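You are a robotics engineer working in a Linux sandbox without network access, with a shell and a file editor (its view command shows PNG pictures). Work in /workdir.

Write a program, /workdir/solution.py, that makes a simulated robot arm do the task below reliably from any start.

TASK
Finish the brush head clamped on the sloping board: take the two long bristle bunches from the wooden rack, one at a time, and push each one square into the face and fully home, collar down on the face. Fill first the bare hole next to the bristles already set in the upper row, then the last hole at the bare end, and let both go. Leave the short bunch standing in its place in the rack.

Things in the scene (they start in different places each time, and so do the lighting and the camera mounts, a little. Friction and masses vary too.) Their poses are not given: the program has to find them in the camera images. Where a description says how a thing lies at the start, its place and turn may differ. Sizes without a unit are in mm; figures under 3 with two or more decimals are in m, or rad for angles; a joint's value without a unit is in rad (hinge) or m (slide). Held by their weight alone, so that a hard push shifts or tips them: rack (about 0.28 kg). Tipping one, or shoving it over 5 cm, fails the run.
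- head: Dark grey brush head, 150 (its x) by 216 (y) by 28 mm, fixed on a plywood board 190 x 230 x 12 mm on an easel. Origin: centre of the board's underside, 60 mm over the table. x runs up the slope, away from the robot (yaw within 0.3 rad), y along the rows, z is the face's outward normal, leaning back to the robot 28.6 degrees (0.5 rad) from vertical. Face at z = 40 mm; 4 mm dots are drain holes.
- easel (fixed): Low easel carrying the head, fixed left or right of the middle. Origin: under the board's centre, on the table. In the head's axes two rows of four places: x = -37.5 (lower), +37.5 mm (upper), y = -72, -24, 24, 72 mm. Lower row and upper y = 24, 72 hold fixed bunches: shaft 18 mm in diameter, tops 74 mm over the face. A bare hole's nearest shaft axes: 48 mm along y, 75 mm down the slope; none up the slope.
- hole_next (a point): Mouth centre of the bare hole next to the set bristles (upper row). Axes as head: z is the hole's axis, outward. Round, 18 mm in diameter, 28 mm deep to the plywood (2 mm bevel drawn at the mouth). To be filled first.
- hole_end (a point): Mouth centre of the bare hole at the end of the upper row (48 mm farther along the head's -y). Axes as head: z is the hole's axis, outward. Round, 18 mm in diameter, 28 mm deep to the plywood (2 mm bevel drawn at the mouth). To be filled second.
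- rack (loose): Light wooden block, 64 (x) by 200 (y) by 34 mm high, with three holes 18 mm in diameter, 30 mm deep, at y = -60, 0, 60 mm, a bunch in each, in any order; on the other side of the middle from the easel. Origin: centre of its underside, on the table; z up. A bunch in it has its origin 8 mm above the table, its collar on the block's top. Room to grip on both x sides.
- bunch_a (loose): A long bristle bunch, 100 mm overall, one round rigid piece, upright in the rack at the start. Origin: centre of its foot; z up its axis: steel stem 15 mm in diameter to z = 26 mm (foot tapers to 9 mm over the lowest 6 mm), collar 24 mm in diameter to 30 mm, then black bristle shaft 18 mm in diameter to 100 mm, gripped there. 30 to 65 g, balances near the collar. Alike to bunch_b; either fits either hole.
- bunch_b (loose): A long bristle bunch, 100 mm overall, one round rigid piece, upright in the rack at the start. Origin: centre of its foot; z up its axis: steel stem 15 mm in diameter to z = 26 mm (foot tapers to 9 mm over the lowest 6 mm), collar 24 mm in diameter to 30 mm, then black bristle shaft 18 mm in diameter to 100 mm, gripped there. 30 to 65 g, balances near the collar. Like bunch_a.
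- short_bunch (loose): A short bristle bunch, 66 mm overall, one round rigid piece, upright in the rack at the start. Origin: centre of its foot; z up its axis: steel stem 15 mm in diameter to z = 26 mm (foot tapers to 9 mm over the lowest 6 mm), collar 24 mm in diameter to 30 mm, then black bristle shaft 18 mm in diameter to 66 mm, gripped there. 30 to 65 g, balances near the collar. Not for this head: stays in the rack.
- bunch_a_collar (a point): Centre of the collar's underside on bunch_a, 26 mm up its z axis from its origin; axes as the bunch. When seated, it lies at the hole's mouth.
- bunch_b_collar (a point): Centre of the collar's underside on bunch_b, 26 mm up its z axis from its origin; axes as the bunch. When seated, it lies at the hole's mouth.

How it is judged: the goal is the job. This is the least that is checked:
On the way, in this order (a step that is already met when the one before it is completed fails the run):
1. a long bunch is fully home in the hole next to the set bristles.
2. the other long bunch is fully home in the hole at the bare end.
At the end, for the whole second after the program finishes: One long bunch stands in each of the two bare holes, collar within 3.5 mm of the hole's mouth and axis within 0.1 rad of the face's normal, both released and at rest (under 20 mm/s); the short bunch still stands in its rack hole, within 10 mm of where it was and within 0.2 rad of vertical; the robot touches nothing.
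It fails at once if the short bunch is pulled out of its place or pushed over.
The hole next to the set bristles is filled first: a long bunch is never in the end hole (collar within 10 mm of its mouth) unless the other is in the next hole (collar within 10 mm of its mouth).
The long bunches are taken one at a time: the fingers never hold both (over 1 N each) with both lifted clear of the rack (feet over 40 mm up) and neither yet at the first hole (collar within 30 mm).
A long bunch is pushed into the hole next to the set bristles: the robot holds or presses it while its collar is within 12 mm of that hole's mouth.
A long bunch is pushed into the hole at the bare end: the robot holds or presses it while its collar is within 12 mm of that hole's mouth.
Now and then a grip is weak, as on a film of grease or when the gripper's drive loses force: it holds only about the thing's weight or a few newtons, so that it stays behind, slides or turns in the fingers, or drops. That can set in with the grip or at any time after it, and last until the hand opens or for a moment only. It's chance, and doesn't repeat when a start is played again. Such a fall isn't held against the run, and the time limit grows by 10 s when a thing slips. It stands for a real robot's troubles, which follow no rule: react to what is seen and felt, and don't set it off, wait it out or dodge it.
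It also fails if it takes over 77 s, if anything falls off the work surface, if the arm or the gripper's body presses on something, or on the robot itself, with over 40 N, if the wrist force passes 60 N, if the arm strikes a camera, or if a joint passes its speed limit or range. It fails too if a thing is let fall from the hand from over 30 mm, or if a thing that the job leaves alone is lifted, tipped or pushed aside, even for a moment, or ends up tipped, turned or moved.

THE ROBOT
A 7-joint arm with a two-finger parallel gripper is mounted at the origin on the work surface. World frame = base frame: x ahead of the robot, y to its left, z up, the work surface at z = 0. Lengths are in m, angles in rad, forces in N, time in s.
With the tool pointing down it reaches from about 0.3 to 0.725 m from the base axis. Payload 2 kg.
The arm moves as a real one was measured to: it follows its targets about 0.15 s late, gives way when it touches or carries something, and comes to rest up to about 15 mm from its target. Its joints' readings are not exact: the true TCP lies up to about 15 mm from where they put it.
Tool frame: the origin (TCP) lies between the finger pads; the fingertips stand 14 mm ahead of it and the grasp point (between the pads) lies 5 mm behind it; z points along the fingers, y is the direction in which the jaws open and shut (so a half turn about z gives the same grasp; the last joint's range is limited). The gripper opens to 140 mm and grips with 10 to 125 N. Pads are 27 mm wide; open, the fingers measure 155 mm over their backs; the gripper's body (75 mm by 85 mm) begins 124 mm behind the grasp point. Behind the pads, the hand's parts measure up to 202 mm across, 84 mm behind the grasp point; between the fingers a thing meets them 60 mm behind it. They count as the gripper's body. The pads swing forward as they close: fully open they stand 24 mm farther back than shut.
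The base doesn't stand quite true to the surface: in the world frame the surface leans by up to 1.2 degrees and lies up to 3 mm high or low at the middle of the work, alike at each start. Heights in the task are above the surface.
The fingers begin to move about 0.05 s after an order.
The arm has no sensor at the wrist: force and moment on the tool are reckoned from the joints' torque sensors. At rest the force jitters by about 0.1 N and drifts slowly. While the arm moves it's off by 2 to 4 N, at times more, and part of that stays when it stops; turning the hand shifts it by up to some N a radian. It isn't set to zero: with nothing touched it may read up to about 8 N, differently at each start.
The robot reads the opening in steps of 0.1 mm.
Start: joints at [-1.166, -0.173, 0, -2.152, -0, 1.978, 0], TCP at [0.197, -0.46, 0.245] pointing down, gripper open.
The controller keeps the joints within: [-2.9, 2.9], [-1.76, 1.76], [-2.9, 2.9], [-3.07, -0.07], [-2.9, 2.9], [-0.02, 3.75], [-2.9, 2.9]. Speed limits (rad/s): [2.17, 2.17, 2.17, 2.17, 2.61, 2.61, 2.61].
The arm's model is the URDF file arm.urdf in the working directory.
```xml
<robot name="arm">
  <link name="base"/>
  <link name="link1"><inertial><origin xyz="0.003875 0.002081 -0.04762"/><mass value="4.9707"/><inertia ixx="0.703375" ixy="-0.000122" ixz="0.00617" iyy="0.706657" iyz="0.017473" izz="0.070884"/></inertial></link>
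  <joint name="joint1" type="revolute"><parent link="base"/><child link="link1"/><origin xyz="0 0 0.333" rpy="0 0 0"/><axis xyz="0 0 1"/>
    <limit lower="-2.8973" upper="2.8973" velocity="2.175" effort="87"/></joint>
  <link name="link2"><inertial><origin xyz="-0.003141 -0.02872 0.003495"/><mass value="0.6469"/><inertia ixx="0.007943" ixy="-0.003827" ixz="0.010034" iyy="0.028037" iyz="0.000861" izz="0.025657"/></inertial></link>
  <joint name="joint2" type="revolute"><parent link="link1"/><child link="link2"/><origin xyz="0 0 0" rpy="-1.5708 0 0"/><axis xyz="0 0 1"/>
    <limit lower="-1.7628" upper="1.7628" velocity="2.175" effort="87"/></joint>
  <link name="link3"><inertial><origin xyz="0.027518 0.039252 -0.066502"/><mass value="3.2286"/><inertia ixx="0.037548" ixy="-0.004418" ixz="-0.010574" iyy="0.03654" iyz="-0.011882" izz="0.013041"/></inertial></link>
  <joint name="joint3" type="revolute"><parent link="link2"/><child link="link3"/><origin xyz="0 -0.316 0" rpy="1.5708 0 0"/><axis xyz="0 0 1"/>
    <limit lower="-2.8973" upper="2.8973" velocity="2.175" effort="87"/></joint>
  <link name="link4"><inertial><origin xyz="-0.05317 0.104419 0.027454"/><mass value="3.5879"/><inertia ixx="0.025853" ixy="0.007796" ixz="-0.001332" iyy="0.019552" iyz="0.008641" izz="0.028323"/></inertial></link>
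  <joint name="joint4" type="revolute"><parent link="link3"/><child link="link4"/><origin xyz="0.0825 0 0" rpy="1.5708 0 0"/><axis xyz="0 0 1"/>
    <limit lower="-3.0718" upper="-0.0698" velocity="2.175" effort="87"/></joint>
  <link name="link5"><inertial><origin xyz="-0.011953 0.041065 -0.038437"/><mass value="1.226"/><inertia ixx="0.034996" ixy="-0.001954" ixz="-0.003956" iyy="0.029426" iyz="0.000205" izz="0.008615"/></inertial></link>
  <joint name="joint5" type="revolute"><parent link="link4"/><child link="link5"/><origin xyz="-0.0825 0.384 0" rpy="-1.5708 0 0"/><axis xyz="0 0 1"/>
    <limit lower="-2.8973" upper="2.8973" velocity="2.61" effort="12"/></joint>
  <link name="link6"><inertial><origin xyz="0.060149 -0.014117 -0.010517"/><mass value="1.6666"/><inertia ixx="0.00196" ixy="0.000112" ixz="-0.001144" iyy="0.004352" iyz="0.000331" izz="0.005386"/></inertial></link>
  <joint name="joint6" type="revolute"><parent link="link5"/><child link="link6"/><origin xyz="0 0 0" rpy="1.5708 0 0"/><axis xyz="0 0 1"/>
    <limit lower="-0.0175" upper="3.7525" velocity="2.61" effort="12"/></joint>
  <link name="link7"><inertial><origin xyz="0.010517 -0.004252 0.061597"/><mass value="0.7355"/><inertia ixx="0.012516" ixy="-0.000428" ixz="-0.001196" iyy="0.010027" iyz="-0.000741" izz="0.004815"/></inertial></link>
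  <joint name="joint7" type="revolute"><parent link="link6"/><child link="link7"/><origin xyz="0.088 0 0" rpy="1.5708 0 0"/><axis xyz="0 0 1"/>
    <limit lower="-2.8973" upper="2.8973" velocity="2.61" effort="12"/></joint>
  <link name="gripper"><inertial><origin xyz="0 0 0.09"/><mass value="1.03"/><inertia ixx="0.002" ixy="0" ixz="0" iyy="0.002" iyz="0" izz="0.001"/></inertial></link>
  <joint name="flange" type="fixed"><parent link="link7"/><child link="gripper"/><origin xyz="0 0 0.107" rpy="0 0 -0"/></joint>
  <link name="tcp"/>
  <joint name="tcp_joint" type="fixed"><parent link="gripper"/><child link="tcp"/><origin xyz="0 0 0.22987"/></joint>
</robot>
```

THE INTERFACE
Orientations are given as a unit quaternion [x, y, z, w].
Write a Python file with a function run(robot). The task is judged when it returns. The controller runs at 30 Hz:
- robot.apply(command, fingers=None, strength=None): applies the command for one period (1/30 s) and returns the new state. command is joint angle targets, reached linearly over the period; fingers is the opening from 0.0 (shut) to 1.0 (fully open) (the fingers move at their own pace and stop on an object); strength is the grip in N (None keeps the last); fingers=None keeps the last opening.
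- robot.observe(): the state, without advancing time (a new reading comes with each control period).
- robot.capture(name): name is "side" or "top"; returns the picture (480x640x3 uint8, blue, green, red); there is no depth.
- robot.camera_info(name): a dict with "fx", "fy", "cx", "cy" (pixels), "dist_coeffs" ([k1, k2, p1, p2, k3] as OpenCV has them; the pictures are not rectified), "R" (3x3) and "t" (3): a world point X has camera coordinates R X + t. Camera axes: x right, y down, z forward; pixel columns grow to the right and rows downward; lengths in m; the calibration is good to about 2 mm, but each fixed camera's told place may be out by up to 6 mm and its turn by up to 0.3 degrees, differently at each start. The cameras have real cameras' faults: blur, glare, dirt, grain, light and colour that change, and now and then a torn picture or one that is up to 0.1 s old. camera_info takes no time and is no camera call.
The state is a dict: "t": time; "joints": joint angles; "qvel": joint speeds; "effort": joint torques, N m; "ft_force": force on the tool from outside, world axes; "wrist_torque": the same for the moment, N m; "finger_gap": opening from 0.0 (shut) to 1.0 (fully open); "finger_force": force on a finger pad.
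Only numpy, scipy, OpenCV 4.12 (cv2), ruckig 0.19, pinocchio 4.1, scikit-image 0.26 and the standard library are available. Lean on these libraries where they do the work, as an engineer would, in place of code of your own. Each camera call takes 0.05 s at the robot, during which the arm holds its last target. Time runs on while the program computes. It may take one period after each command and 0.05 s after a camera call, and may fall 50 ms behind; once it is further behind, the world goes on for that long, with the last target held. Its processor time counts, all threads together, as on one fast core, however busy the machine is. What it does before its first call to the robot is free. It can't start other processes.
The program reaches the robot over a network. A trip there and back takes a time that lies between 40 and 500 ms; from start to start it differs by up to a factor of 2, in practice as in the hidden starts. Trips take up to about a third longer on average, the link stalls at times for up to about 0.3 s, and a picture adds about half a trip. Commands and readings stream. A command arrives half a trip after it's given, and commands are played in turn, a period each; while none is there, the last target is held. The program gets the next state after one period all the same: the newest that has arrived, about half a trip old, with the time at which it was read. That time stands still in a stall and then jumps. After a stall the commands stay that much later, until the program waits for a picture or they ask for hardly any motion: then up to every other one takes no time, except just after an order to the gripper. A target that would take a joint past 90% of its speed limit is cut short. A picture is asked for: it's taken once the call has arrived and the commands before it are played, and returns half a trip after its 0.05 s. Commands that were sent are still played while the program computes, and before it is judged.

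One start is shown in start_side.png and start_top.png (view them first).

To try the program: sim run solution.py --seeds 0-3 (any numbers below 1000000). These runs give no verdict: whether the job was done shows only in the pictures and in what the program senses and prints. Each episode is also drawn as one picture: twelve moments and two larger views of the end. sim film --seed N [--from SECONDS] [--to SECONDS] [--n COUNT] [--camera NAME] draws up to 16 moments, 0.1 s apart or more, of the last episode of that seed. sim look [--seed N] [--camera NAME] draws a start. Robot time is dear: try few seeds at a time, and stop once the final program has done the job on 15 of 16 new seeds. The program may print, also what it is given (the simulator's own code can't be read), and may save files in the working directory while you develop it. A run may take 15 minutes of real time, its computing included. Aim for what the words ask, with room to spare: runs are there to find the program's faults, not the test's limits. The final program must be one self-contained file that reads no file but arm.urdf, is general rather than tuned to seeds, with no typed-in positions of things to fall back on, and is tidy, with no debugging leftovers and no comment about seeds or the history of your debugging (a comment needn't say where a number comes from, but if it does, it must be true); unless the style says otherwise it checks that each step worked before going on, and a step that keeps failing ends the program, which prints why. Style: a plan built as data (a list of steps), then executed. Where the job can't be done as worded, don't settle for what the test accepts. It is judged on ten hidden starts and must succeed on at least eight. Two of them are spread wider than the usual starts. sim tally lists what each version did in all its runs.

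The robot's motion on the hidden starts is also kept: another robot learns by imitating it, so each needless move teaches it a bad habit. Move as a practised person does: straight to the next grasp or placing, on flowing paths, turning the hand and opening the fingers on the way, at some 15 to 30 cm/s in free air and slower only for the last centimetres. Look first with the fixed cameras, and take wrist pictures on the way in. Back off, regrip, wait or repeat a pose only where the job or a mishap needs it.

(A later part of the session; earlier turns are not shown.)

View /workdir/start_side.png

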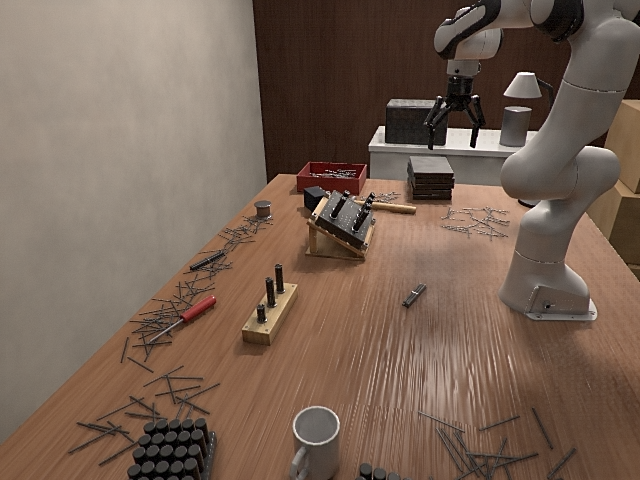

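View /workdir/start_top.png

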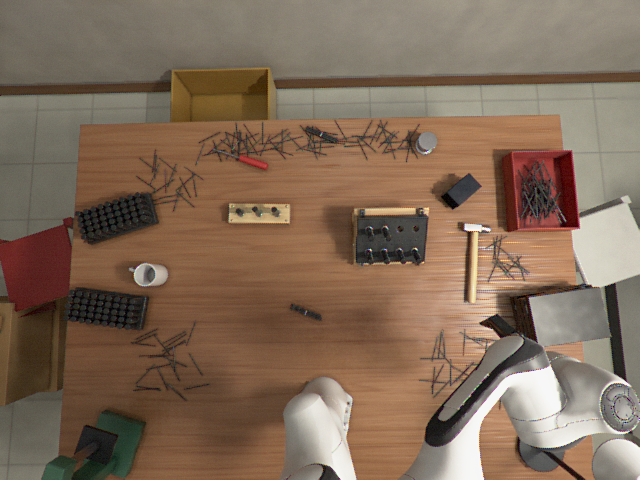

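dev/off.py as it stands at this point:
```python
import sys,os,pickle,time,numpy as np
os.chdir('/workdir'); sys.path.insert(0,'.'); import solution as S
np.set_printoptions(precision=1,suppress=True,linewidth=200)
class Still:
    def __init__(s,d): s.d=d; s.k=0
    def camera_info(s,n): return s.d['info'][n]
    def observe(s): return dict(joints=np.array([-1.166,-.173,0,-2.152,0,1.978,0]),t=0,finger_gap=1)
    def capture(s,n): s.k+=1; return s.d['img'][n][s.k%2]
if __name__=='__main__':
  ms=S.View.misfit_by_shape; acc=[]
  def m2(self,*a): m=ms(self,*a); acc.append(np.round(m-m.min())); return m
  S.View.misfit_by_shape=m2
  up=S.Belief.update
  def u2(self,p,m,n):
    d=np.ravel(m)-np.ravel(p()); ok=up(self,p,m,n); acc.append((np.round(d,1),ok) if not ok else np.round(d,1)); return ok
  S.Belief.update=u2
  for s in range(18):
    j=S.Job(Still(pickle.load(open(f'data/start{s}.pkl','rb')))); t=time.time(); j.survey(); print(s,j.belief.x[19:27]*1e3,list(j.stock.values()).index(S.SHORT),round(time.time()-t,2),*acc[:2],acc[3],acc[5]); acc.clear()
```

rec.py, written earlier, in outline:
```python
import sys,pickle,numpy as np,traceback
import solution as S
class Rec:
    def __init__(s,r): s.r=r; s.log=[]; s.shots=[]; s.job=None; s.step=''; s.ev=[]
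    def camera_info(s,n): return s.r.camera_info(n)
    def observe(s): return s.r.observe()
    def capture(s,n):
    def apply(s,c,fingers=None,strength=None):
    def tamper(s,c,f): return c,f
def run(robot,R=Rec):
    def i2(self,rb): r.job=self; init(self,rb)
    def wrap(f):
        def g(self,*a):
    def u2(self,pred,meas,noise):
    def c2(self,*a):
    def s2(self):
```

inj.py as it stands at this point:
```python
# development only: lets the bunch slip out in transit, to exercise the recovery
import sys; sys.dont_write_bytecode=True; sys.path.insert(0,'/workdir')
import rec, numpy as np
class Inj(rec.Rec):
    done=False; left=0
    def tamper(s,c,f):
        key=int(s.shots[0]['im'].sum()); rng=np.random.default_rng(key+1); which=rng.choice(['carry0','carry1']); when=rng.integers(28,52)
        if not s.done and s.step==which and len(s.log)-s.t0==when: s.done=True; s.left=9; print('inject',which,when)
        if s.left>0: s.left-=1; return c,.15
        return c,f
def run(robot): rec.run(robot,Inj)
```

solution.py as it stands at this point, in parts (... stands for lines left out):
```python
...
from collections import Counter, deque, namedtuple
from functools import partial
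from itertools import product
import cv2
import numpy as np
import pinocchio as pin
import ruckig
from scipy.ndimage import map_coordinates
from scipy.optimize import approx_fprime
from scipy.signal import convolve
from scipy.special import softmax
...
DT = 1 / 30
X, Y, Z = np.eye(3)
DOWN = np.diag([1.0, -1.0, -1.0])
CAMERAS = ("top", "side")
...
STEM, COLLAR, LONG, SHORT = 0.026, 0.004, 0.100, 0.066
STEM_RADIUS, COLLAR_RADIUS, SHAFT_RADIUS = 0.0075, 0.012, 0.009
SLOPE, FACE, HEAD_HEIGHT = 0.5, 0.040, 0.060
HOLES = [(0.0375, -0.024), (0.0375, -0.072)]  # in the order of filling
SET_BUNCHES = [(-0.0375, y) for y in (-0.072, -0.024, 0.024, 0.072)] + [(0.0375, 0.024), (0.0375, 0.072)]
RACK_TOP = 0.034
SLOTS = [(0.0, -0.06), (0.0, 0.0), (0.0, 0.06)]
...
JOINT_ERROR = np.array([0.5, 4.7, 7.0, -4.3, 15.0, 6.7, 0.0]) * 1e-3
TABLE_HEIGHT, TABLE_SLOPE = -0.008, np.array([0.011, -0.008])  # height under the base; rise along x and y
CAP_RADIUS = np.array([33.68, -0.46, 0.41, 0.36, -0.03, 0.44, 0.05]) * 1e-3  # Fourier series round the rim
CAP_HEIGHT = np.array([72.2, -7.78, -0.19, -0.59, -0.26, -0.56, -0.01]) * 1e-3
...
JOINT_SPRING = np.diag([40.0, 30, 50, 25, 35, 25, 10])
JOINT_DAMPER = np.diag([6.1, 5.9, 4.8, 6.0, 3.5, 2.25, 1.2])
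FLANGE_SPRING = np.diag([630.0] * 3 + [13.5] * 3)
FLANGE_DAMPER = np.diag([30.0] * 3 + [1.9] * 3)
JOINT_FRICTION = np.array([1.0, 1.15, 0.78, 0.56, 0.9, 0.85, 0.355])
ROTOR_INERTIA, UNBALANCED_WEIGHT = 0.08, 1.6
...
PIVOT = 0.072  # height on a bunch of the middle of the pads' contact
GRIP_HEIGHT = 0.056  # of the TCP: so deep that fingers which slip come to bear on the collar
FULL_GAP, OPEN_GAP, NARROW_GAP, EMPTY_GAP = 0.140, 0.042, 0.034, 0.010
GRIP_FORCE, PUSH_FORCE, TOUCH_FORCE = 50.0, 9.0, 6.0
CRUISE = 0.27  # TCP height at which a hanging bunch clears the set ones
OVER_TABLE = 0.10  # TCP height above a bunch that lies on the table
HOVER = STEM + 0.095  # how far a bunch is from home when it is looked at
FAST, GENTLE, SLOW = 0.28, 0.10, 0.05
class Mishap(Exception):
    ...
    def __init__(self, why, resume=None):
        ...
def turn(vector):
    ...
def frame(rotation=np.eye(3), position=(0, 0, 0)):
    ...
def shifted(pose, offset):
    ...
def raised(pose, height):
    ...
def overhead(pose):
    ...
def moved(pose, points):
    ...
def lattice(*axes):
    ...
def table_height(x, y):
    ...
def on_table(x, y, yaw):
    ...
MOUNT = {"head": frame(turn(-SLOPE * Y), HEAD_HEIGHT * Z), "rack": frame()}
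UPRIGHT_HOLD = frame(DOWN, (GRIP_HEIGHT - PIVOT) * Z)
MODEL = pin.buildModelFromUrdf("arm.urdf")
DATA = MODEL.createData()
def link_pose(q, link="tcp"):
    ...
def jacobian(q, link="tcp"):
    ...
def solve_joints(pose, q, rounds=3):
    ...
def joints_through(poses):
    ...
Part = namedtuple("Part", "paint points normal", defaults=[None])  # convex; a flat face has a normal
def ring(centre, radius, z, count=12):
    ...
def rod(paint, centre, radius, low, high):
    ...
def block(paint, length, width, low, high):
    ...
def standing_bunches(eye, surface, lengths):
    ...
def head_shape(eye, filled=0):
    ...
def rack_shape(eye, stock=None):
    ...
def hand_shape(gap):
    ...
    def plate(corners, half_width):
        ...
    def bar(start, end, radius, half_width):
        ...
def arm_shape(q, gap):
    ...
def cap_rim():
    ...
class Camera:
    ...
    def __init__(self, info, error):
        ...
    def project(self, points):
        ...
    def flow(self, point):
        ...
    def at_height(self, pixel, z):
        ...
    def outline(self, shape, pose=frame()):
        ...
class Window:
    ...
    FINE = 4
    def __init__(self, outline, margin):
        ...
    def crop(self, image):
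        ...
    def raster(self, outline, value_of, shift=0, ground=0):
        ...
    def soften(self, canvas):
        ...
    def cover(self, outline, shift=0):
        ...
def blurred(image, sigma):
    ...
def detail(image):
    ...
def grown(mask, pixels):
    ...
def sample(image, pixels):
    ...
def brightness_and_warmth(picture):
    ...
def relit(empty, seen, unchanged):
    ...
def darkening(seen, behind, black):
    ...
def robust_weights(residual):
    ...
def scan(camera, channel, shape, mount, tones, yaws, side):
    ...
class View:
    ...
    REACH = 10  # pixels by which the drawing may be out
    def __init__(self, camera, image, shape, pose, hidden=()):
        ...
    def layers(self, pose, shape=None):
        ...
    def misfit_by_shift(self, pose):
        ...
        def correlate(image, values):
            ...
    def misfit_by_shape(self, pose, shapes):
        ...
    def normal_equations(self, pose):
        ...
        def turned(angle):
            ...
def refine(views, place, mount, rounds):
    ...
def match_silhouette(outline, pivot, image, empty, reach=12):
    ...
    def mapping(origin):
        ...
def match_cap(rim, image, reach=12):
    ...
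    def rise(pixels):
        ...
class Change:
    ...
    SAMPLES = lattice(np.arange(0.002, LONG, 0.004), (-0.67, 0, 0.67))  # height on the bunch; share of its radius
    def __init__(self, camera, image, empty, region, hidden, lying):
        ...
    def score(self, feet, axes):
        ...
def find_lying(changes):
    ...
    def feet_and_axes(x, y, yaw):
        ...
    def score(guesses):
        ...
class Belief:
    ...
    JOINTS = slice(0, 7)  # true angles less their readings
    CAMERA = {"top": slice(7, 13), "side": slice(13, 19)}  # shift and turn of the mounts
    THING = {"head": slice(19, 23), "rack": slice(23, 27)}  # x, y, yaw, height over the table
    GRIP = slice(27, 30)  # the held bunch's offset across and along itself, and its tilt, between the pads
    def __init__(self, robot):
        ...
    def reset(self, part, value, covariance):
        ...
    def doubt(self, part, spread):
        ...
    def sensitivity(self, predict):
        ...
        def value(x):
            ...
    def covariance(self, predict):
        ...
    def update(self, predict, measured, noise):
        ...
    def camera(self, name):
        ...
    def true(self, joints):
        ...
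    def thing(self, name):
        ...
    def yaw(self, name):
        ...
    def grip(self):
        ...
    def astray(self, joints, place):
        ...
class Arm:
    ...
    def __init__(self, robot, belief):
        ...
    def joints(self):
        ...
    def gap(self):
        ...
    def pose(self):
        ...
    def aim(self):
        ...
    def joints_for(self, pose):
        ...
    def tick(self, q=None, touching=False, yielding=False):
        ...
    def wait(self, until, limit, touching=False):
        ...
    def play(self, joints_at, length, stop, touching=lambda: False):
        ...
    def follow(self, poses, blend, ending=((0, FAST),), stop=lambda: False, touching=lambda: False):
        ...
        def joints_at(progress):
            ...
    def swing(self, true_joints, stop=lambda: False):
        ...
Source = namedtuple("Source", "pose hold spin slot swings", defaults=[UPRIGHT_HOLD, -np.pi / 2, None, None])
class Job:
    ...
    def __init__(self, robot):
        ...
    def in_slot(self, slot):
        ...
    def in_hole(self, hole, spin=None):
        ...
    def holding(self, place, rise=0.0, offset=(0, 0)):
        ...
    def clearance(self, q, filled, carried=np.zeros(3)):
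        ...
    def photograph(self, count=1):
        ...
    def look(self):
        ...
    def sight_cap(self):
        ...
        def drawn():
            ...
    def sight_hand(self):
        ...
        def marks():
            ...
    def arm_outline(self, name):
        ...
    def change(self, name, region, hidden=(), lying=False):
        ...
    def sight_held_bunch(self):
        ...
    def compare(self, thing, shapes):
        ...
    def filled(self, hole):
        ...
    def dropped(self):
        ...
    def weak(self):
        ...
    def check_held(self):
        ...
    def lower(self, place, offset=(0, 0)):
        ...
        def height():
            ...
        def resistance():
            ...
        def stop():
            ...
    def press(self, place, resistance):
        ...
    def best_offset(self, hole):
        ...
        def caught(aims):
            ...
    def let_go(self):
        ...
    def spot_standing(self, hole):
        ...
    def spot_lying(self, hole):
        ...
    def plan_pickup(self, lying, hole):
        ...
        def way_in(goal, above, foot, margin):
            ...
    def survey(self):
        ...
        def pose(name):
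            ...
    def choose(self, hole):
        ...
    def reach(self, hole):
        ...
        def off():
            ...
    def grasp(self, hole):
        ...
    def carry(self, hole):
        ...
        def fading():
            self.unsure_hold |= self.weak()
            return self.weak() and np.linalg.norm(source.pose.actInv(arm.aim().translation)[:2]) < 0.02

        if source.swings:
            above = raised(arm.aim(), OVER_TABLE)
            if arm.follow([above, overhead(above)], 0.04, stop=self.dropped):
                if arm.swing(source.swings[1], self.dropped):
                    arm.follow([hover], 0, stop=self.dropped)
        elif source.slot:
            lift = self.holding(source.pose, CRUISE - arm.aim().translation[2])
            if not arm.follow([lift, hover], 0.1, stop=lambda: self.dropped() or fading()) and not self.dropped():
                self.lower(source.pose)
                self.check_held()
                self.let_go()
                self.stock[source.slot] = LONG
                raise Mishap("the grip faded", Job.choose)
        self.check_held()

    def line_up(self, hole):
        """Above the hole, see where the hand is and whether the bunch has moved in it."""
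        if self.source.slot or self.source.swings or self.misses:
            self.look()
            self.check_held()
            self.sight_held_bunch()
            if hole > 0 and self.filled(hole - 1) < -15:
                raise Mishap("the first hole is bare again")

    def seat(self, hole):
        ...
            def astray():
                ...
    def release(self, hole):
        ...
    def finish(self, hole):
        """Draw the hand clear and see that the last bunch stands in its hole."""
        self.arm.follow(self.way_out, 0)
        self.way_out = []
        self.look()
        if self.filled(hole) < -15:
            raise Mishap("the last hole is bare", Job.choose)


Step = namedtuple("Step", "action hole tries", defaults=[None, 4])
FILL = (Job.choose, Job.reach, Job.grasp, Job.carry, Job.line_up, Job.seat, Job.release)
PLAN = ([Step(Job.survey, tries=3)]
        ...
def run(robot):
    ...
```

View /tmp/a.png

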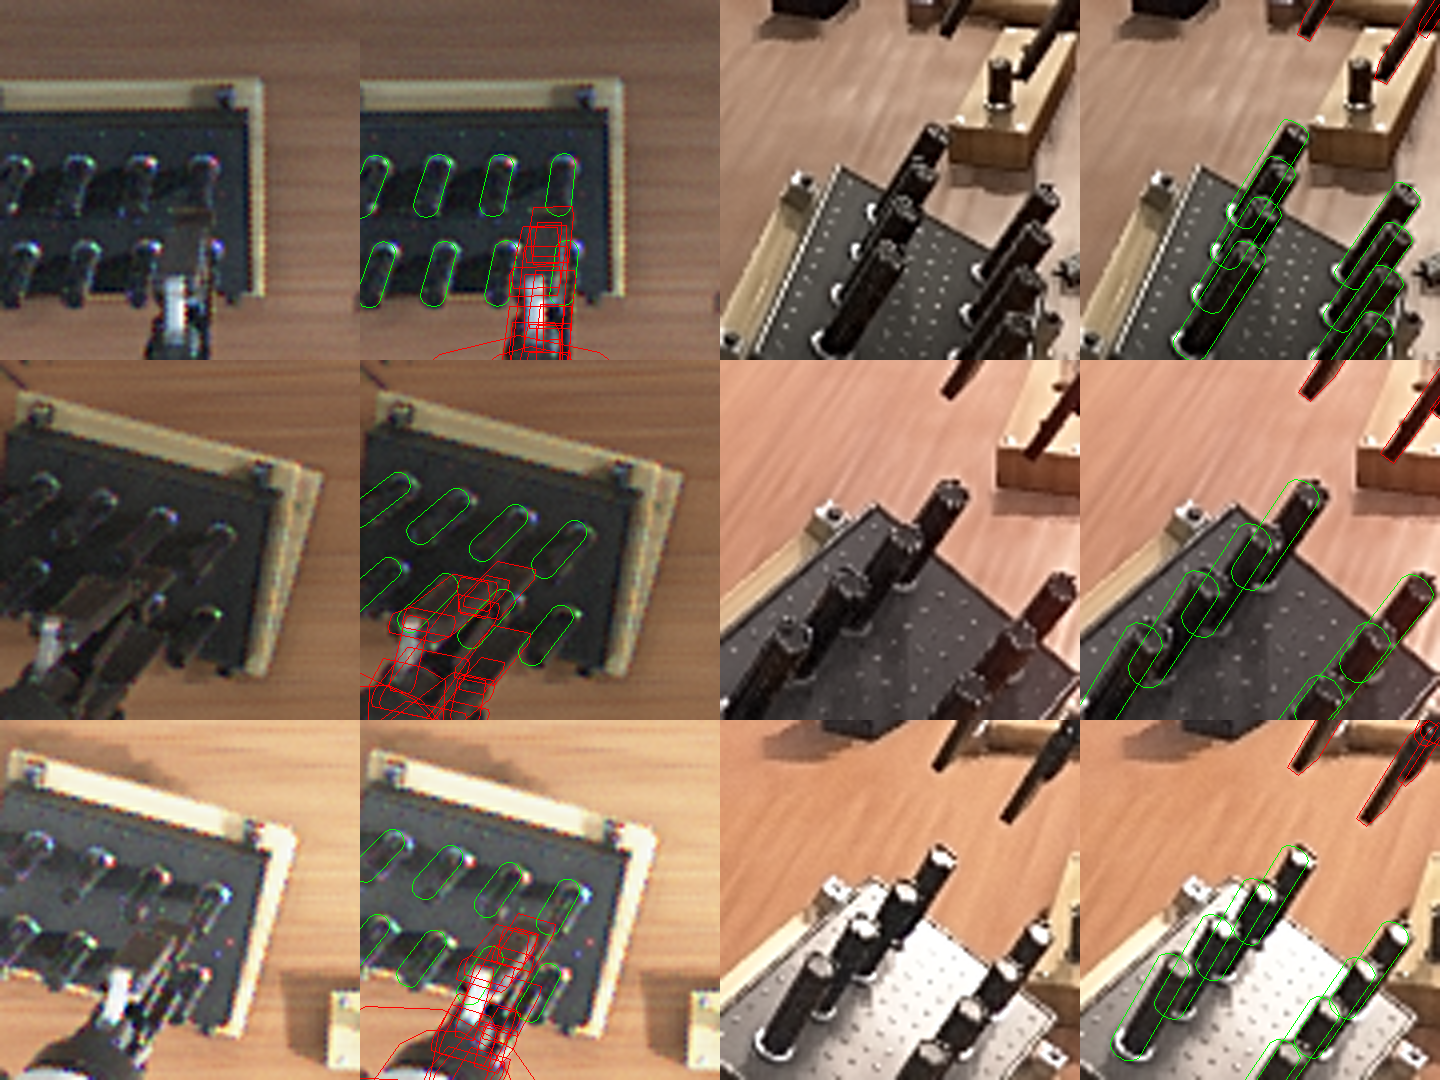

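```bash
cd /workdir/dev && cat > fin2.py <<'E'
from off import *
import glob
from functools import partial
for f in sorted(glob.glob('data/r_*.pkl'),key=os.path.getmtime):
    d=pickle.load(open(f,'rb')); out=[]
    for k,sh in enumerate(d['shots']):
        if sh['step'] not in('line_up0','line_up1','finish1') or len(sh['x'])!=30 or 'hold' not in sh: continue
        class R:
            def camera_info(s,n): return d['info'][n]
            def observe(s): return sh['st']
        j=S.Job(R()); j.belief.x=sh['x'].copy()
        n=sh['cam']; cam=j.belief.camera(n); im=S.brightness_and_warmth(sh['im']); pose=j.belief.thing('head')
        for h,truth in {'line_up0':[(0,'b')],'line_up1':[(0,'F'),(1,'b')],'finish1':[(1,'F')]}[sh['step']]:
            shapes=[partial(S.head_shape,filled=c) for c in(h,h+1)]
            m=S.View(cam,im,shapes[0],pose,j.arm_outline(n)).misfit_by_shape(pose,shapes); out.append((truth,n,round(m[0]-m[1])))
    print(f[7:-4],*[f"| {t} {n} {[o[2] for o in out if o[:2]==(t,n)]}" for t in 'Fb' for n in S.CAMERAS])
E
OMP_NUM_THREADS=1 python fin2.py
```

```text
115287845 | F top [] | F side [] | b top [] | b side []
104234479 | F top [20, 7] | F side [41, 35] | b top [-75, -57] | b side [-54, -1]
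138348972 | F top [39, 2] | F side [121, 191] | b top [-59, -57] | b side [-245, -224]
104978746 | F top [5, 8] | F side [92, 54] | b top [-39, -46] | b side [-83, -65]
114787487 | F top [33, 18] | F side [208, 184] | b top [-191, -122] | b side [-227, -278]
85437682 | F top [] | F side [] | b top [-146] | b side [-83]
99090551 | F top [] | F side [] | b top [-97] | b side [7]
111185229 | F top [45, 15] | F side [167, 181] | b top [-185, -167] | b side [-229, -172]
145699806 | F top [40, 41, 16, 16] | F side [180, 187, 163, 166] | b top [-77, 0, 0] | b side [-322, -321, -327]
168226151 | F top [17, 5] | F side [27, 32] | b top [-52, -50] | b side [-36, -3]
104582654 | F top [10, -14] | F side [14, 19] | b top [-105, -120] | b side [7, -31]
124887936 | F top [-3, -11] | F side [37, 4] | b top [-79, -119] | b side [2, -80]
110162903 | F top [22, 20] | F side [105, 121] | b top [-23, -20, -17] | b side [-91, -79, -121]
```

```bash
cd /workdir && sed -i 's/self.filled(hole - 1) < -15/self.filled(hole - 1) < -30/; s/self.filled(hole) < -15/self.filled(hole) < -30/' solution.py && cat > inj2.py <<'E'
# development only: a greasy grip (no loss of pad force) at the first lift, and a slip during the second insertion
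import sys; sys.dont_write_bytecode=True; sys.path.insert(0,'/workdir')
import rec, numpy as np, solution as S
class Inj(rec.Rec):
    a=b=False; left=0; mask=0
    def tamper(s,c,f):
        j=s.job
        if not s.a and s.step=='carry0': s.a=True; s.left=22; s.mask=40
        if not s.b and s.step=='seat1' and j.belief.astray(j.arm.q,j.in_hole(1))[2]<.02: s.b=True; s.left=14; s.mask=30
        if s.left>0: s.left-=1; return c,.145
        return c,f
    def apply(s,*a):
        st=dict(super().apply(*a))
        if s.mask>0: s.mask-=1; st['finger_force']=50.
        return st
def run(robot): rec.run(robot,Inj)
E
sim run inj2.py --seeds 22-23; sim run inj.py --seeds 24-25
```

```text
seed 22: ran (27.6 s, 0.64 s of it while the program computed)
  peaks (forces smoothed over 0.04 s; joint_speed as a share of its limit): {'wrist_N': 14.14, 'joint_speed': 0.42}
  printed:
    Trying again at carry: the bunch is not between the fingers.
    Both long bunches are home.
    survey:1.1 reach0:4.3 grasp0:0.4 carry0:1.4 choose0:1.4 reach0:1.7 grasp0:0.2 carry0:2.7 line_up0:0.4 seat0:2.1 release0:0.2 reach1:3.4 grasp1:0.4 carry1:2.7 line_up1:0.5 seat1:2.0 release1:0.2 finish1:1.2
    reach0[2.2 0.7] reach0[-0.4  0.4 -0.4  0.4] rack[   0. -229.] line_up0[-0.2  0.6] line_up0[ 0.7 -0.1  1.   0.1] seat0[ 1.3 -1.4  0.2] line_up1[-0.1 -0. ] line_up1[-0.1  0.6  0.2  0.8] head[   0. -188.] seat1[-0.3 -1.5 -0.9] head[   0. -165.]
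    key 110246643 force drops []
seed 23: ran (31.28 s, 1.1 s of it while the program computed)
  peaks (forces smoothed over 0.04 s; joint_speed as a share of its limit): {'wrist_N': 15.39, 'joint_speed': 0.58}
  printed:
    Trying again at carry: the bunch is not between the fingers.
    Trying again at carry: the grip faded.
    Both long bunches are home.
    survey:1.4 reach0:4.8 grasp0:0.2 carry0:1.4 choose0:1.6 reach0:1.7 grasp0:0.2 carry0:2.2 reach0:0.3 grasp0:0.4 carry0:2.5 line_up0:0.6 seat0:2.0 release0:0.2 reach1:3.2 grasp1:0.3 carry1:2.8 line_up1:0.6 seat1:2.0 release1:0.2 finish1:1.3
    reach0[ 2.  -0.7] reach0[ 0.6 -0.   0.5 -0. ] rack[  0. -58.] line_up0[-0.1 -0.2] line_up0[ 0.1 -1.1  0.3 -0.9] seat0[ 0.6 -0.1  0.6] line_up1[0.1 0.3] line_up1[-0.2 -0.5  0.  -0.4] head[   0. -104.] seat1[ 0.4 -1.1 -0. ] head[   0. -122.]
    key 102732367 force drops [('carry0', 11.61)]
seed 22 drawn, picture: /workdir/pics/film_38_22.png
seed 23 drawn, picture: /workdir/pics/film_38_23.png
2 run
seed 24: ran (39.0 s, 2.07 s of it while the program computed)
  peaks (forces smoothed over 0.04 s; joint_speed as a share of its limit): {'wrist_N': 13.03, 'joint_speed': 0.43}
  printed:
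    inject carry0 33
    Trying again at carry: the bunch is not between the fingers.
    Both long bunches are home.
    survey:1.2 reach0:3.4 grasp0:0.2 carry0:1.9 choose0:1.3 reach0:2.6 grasp0:0.2 carry0:3.4 line_up0:0.3 seat0:2.0 release0:0.2 choose1:7.0 reach1:4.7 grasp1:0.2 carry1:4.8 line_up1:0.5 seat1:2.3 release1:0.2 finish1:1.3
    reach0[-2.2  0. ] reach0[-0.   0.4  0.2  0.4] rack[  0. 131.] head[  0. 307.] line_up0[ 0.1 -0.5] line_up0[0.2 1.1 0.2 1.1] seat0[ 1.  -1.3 -1. ] rack[  0. 267. 186.] head[  0. 390.] LYING 132 [ 456.4 -147.8   11.4][ 5.1  8.6 -0.4] LYING 132 [ 456.3 -147.8   11.4][ 5.1  8.6 -0.4] line_up1[-0.   0.2] line_up1[-0.2  0.1 -0.4  0.2] HELD[-0.7  1.9 -3. ]+-[ 1.5  3.  29.8] head[  0. -97.] seat1[-0.  -0.7  2.7] head[   0. -110.]
    key 98980662 force drops []
seed 25: ran (23.27 s, 1.13 s of it while the program computed)
  peaks (forces smoothed over 0.04 s; joint_speed as a share of its limit): {'wrist_N': 11.46, 'joint_speed': 0.37}
  printed:
    inject carry0 34
    Trying again at carry: the bunch is not between the fingers.
    Stopped at choose: the fallen bunch lies where the hand cannot take it.
    survey:1.2 reach0:4.3 grasp0:0.2 carry0:2.0 choose0:1.4 reach0:2.5 grasp0:0.2 carry0:2.9 line_up0:0.4 seat0:2.1 release0:0.2 choose1:4.4
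    reach0[-0.1  0.9] reach0[0.  0.5 0.2 0.5] rack[  0. 190.] head[  0. 189.] line_up0[-0.8 -0.4] line_up0[0.4 0.1 0.4 0.1] seat0[ 0.2 -0.5  0.6] rack[  0. 396. 444.] head[  0. 211.] LYING 124 [488.2 -96.8  11.7][ 2.7 -9.6 -0.4] LYING 119 [488.7 -96.4  11.7][ 2.4 -9.7 -0.4]
    key 101823062 force drops []
seed 24 drawn, picture: /workdir/pics/film_40_24.png
seed 25 drawn, picture: /workdir/pics/film_40_25.png
2 run
```

View /workdir/pics/film_40_25.png

View /workdir/pics/film_40_24.png

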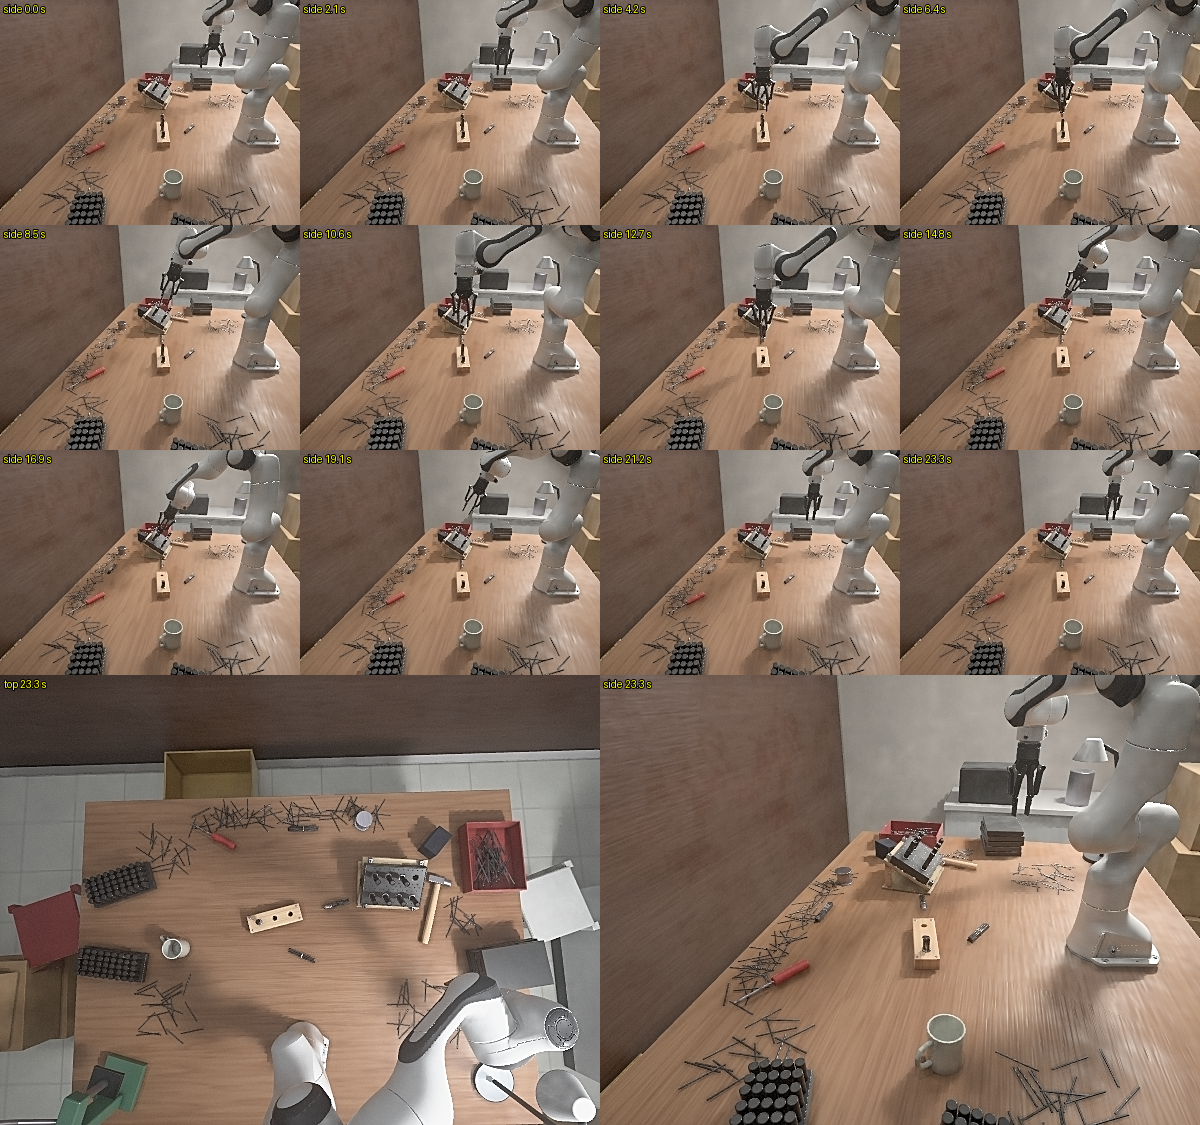

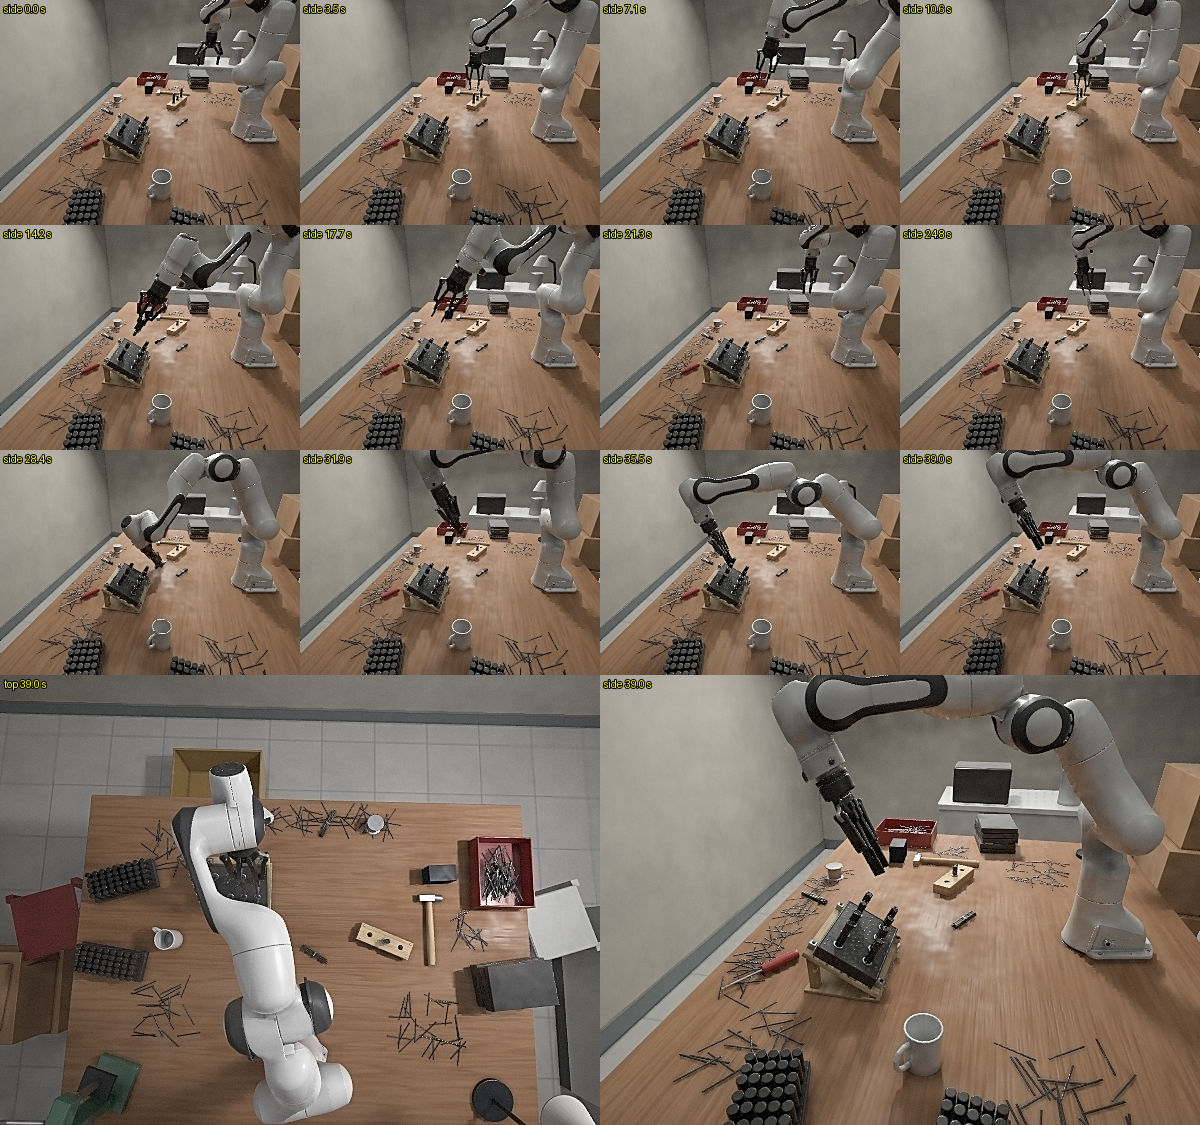

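```bash
cd /workdir && python - <<'E'
s=open('solution.py').read()
a='''                raise Mishap("the grip faded", Job.choose)
        self.check_held()
'''
assert s.count(a)==1
s=s.replace(a,a+'''        if self.unsure_hold and source.slot:
            print("The grip was weak on the way: the bunch may have moved in the fingers.")
''')
open('solution.py','w').write(s)
import ast,re
t=ast.parse(s)
names=set()
for n in ast.walk(t):
    if isinstance(n,(ast.FunctionDef,ast.ClassDef)): names.add(n.name)
    if isinstance(n,ast.Name) and isinstance(n.ctx,ast.Store): names.add(n.id)
    if isinstance(n,ast.alias): names.add(n.asname or n.name)
    if isinstance(n,ast.Attribute) and isinstance(n.ctx,ast.Store): names.add(n.attr)
print([n for n in names if len(re.findall(r'\b'+re.escape(n)+r'\b',s))<2])
E
grep -n -i "seed\|debug\|open(\|print(" solution.py; wc -l solution.py; sim run solution.py --seeds 100-103
```

```text
['target_position', 'control_interface', 'max_velocity', 'current_position']
1193:            print("The grip was weak on the way: the bunch may have moved in the fingers.")
1259:            print(f"{'Stopped' if hopeless else 'Trying again'} at {step.action.__name__}: {mishap}.")
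1263:    print("Both long bunches are home.")
1263 solution.py
seed 100: ran (24.21 s, 0.93 s of it while the program computed)
  peaks (forces smoothed over 0.04 s; joint_speed as a share of its limit): {'wrist_N': 14.04, 'joint_speed': 0.59}
  printed:
    Both long bunches are home.
seed 101: ran (22.87 s, 0.87 s of it while the program computed)
  peaks (forces smoothed over 0.04 s; joint_speed as a share of its limit): {'wrist_N': 16.33, 'joint_speed': 0.56}
  printed:
    Both long bunches are home.
seed 102: ran (26.92 s, 0.66 s of it while the program computed)
  peaks (forces smoothed over 0.04 s; joint_speed as a share of its limit): {'wrist_N': 11.65, 'joint_speed': 0.42}
  printed:
    Trying again at carry: the grip faded.
    Both long bunches are home.
seed 103: ran (27.71 s, 0.88 s of it while the program computed)
  peaks (forces smoothed over 0.04 s; joint_speed as a share of its limit): {'wrist_N': 16.54, 'joint_speed': 0.55}
  printed:
    Trying again at carry: the grip faded.
    Both long bunches are home.
seed 100 drawn, picture: /workdir/pics/film_44_100.png
seed 101 drawn, picture: /workdir/pics/film_44_101.png
seed 102 drawn, picture: /workdir/pics/film_44_102.png
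seed 103 drawn, picture: /workdir/pics/film_44_103.png
4 run
```

```bash
cd /workdir && sim run solution.py --seeds 104-107; cat > dev/ends.py <<'E'
import sys,glob,cv2,numpy as np
rows=[cv2.imread(sorted(glob.glob(f'/workdir/pics/film_*_{s}.png'))[-1])[675:] for s in sys.argv[1:]]
rows=[np.hstack([cv2.resize(r[130:340,170:470],None,fx=2,fy=2,interpolation=cv2.INTER_CUBIC),cv2.resize(r[140:350,770:1070],None,fx=2,fy=2,interpolation=cv2.INTER_CUBIC)]) for r in rows]
for r,s in zip(rows,sys.argv[1:]): cv2.putText(r,s,(5,25),0,.9,(0,255,255),2)
cv2.imwrite('/tmp/e.png',np.vstack(rows))
E
python dev/ends.py 100 101 102 103; cp /tmp/e.png /tmp/e1.png; python dev/ends.py 104 105 106 107
```

View /tmp/e1.png

View /tmp/e.png

```text
seed 104: ran (25.36 s, 0.78 s of it while the program computed)
  peaks (forces smoothed over 0.04 s; joint_speed as a share of its limit): {'wrist_N': 18.03, 'joint_speed': 0.47}
  printed:
    Both long bunches are home.
seed 105: ran (26.03 s, 0.74 s of it while the program computed)
  peaks (forces smoothed over 0.04 s; joint_speed as a share of its limit): {'wrist_N': 11.07, 'joint_speed': 0.44}
  printed:
    Both long bunches are home.
seed 106: ran (23.54 s, 0.82 s of it while the program computed)
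  peaks (forces smoothed over 0.04 s; joint_speed as a share of its limit): {'wrist_N': 12.66, 'joint_speed': 0.55}
  printed:
    Both long bunches are home.
seed 107: ran (23.71 s, 0.78 s of it while the program computed)
  peaks (forces smoothed over 0.04 s; joint_speed as a share of its limit): {'wrist_N': 12.16, 'joint_speed': 0.45}
  printed:
    Both long bunches are home.
seed 104 drawn, picture: /workdir/pics/film_48_104.png
seed 105 drawn, picture: /workdir/pics/film_48_105.png
seed 106 drawn, picture: /workdir/pics/film_48_106.png
seed 107 drawn, picture: /workdir/pics/film_48_107.png
4 run
```

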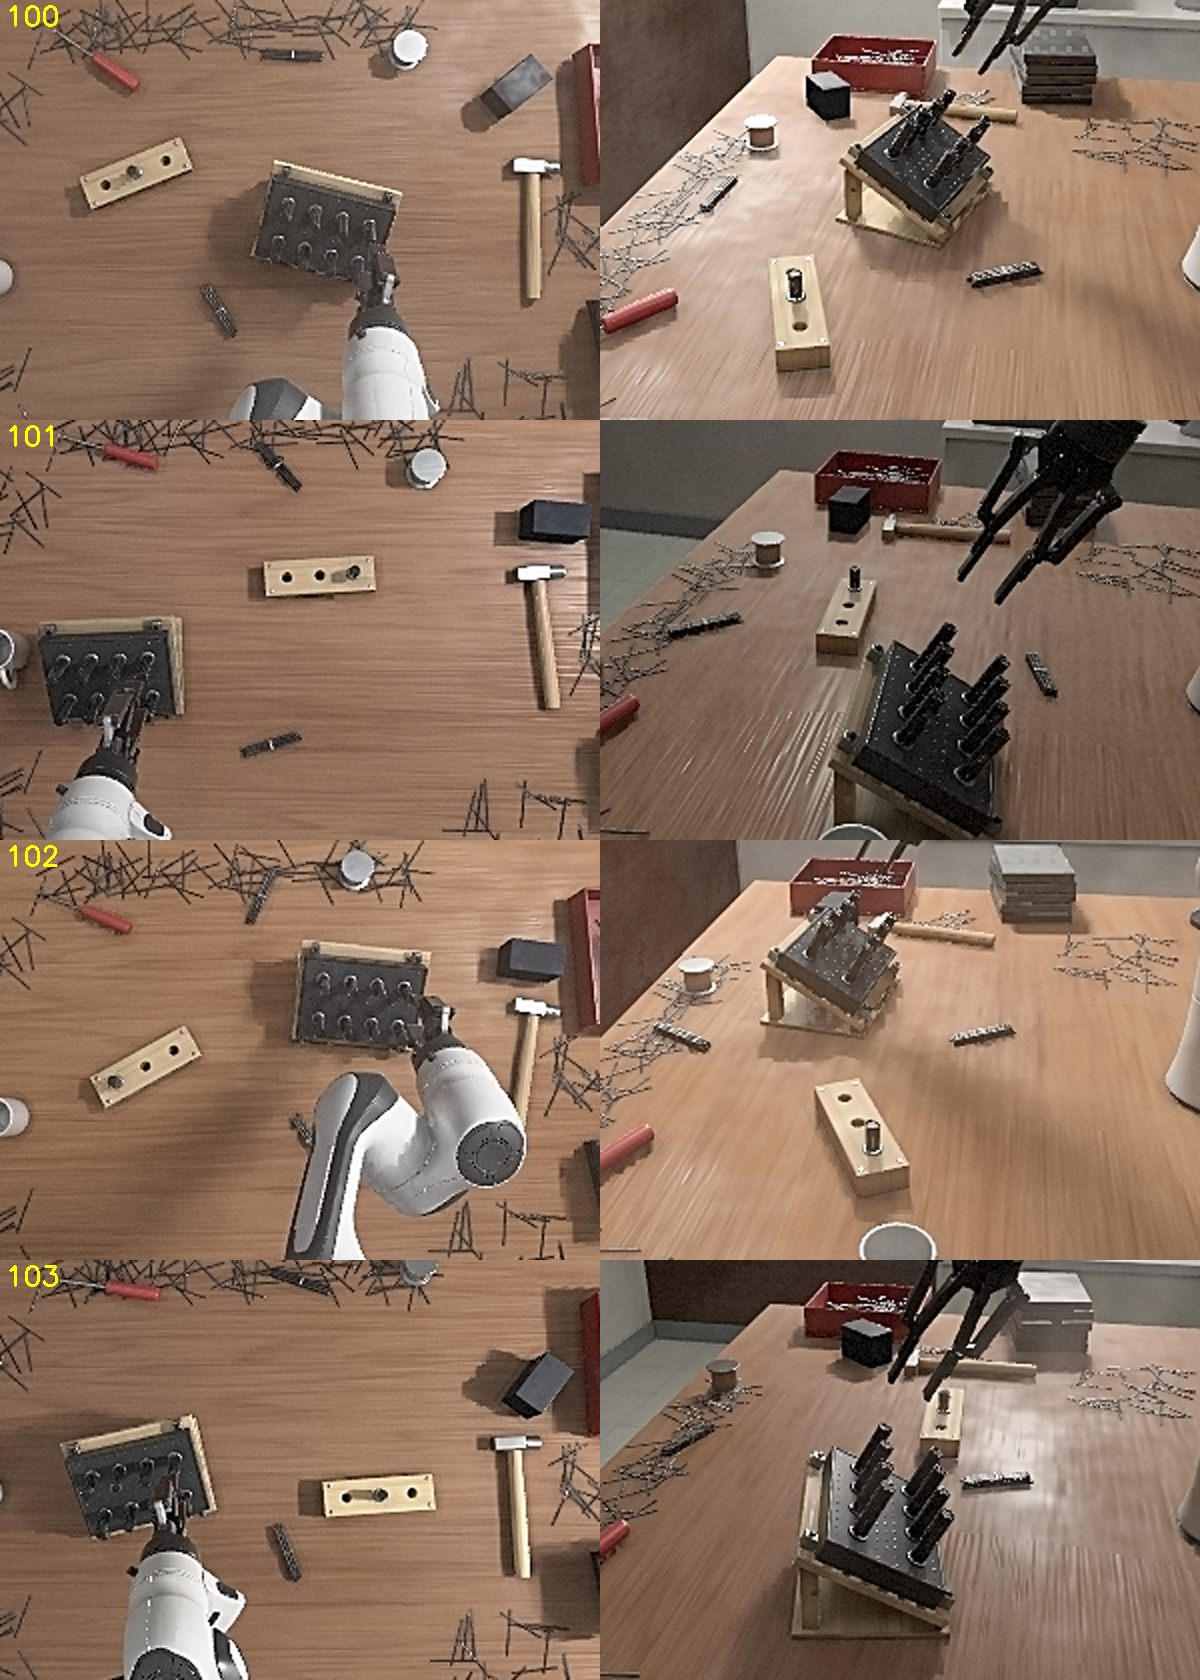

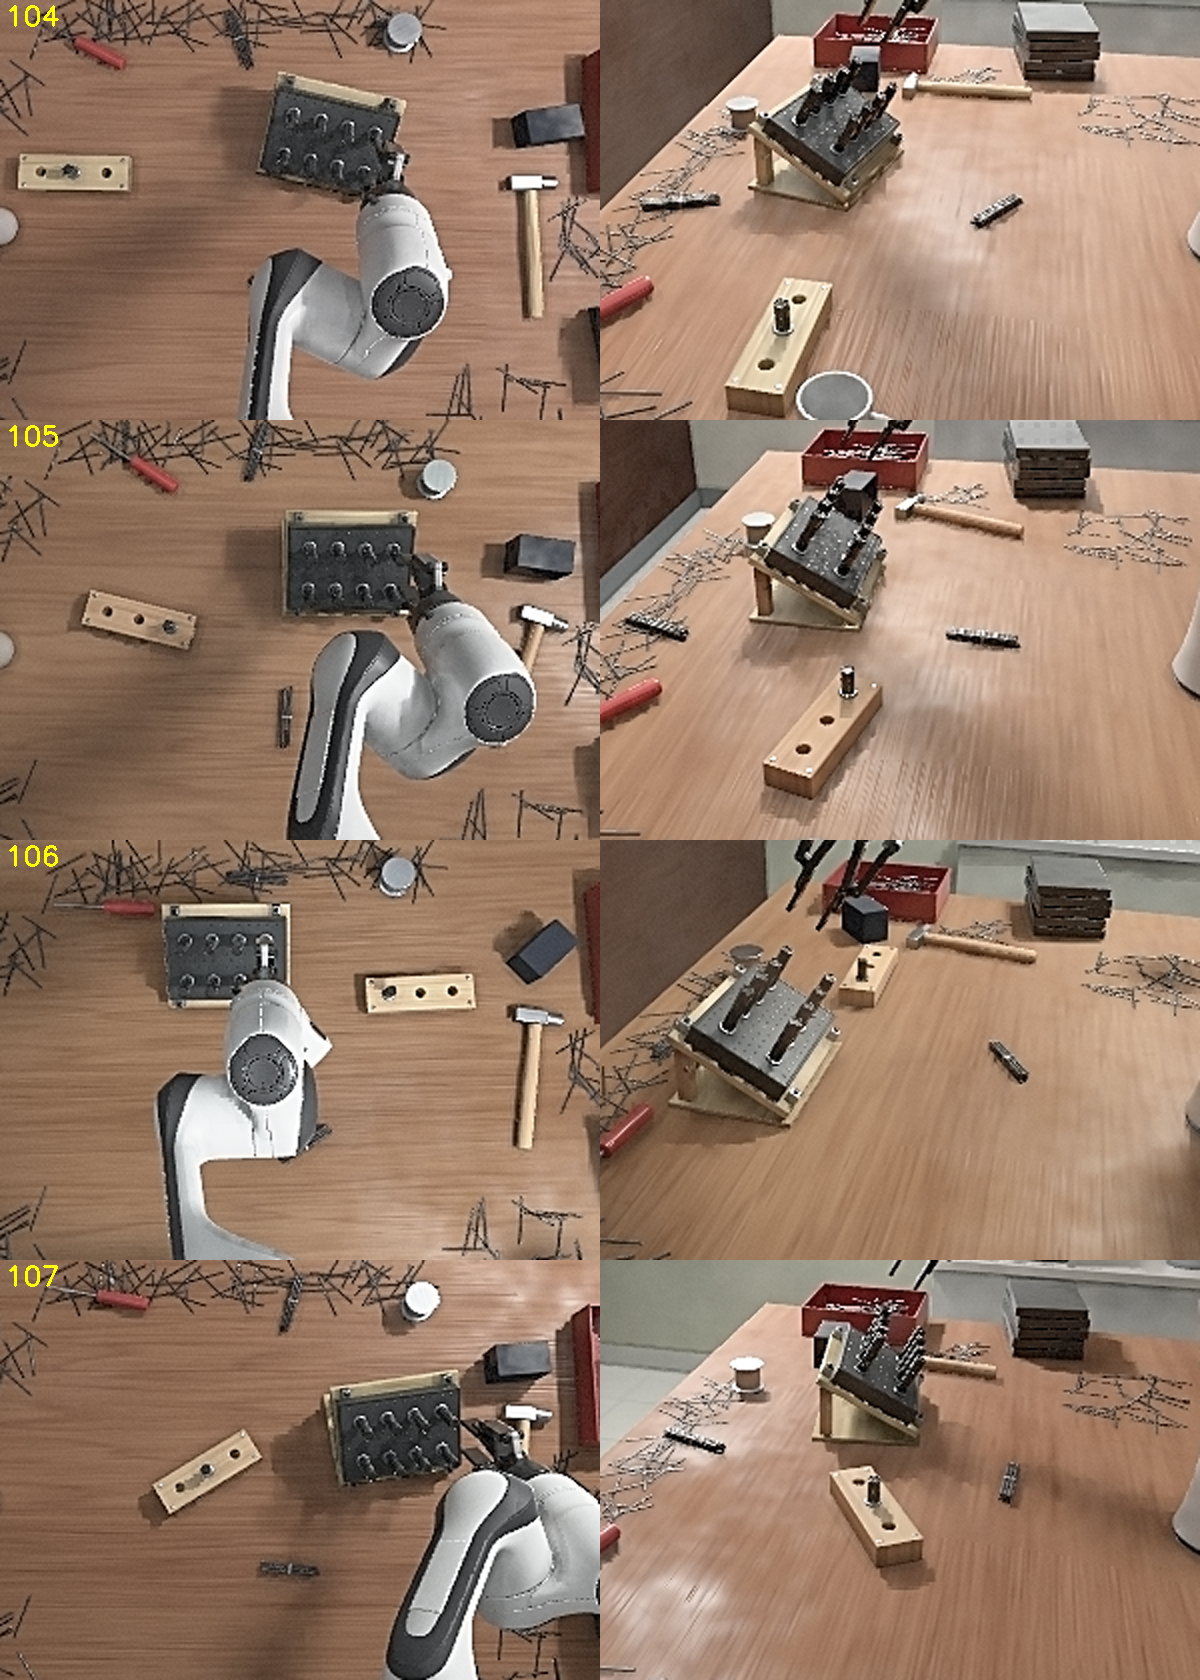

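```bash
cd /workdir && sim tally | tail -3; sim run solution.py --seeds 108-111 && python dev/ends.py 108 109 110 111 && cp /tmp/e.png /tmp/e1.png
```

```text
version 9, miss.py: 2 runs, on seeds 20-21; peak wrist force 32 N, highest fall 0 mm, largest shift of a thing to be left alone 0 mm
version 10, inj2.py: 2 runs, on seeds 22-23; peak wrist force 15 N, highest fall 0 mm, largest shift of a thing to be left alone 0 mm
version 11, solution.py as it stands: 8 runs, on seeds 100-107; peak wrist force 18 N, highest fall 0 mm, largest shift of a thing to be left alone 0 mm
seed 108: ran (22.6 s, 0.72 s of it while the program computed)
  peaks (forces smoothed over 0.04 s; joint_speed as a share of its limit): {'wrist_N': 12.51, 'joint_speed': 0.44}
  printed:
    Both long bunches are home.
seed 109: ran (22.64 s, 0.84 s of it while the program computed)
  peaks (forces smoothed over 0.04 s; joint_speed as a share of its limit): {'wrist_N': 13.66, 'joint_speed': 0.5}
  printed:
    Both long bunches are home.
seed 110: ran (24.6 s, 0.71 s of it while the program computed)
  peaks (forces smoothed over 0.04 s; joint_speed as a share of its limit): {'wrist_N': 13.44, 'joint_speed': 0.6}
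  printed:
    Both long bunches are home.
seed 111: ran (23.55 s, 0.77 s of it while the program computed)
  peaks (forces smoothed over 0.04 s; joint_speed as a share of its limit): {'wrist_N': 13.36, 'joint_speed': 0.56}
  printed:
    Both long bunches are home.
seed 108 drawn, picture: /workdir/pics/film_52_108.png
seed 109 drawn, picture: /workdir/pics/film_52_109.png
seed 110 drawn, picture: /workdir/pics/film_52_110.png
seed 111 drawn, picture: /workdir/pics/film_52_111.png
4 run
```

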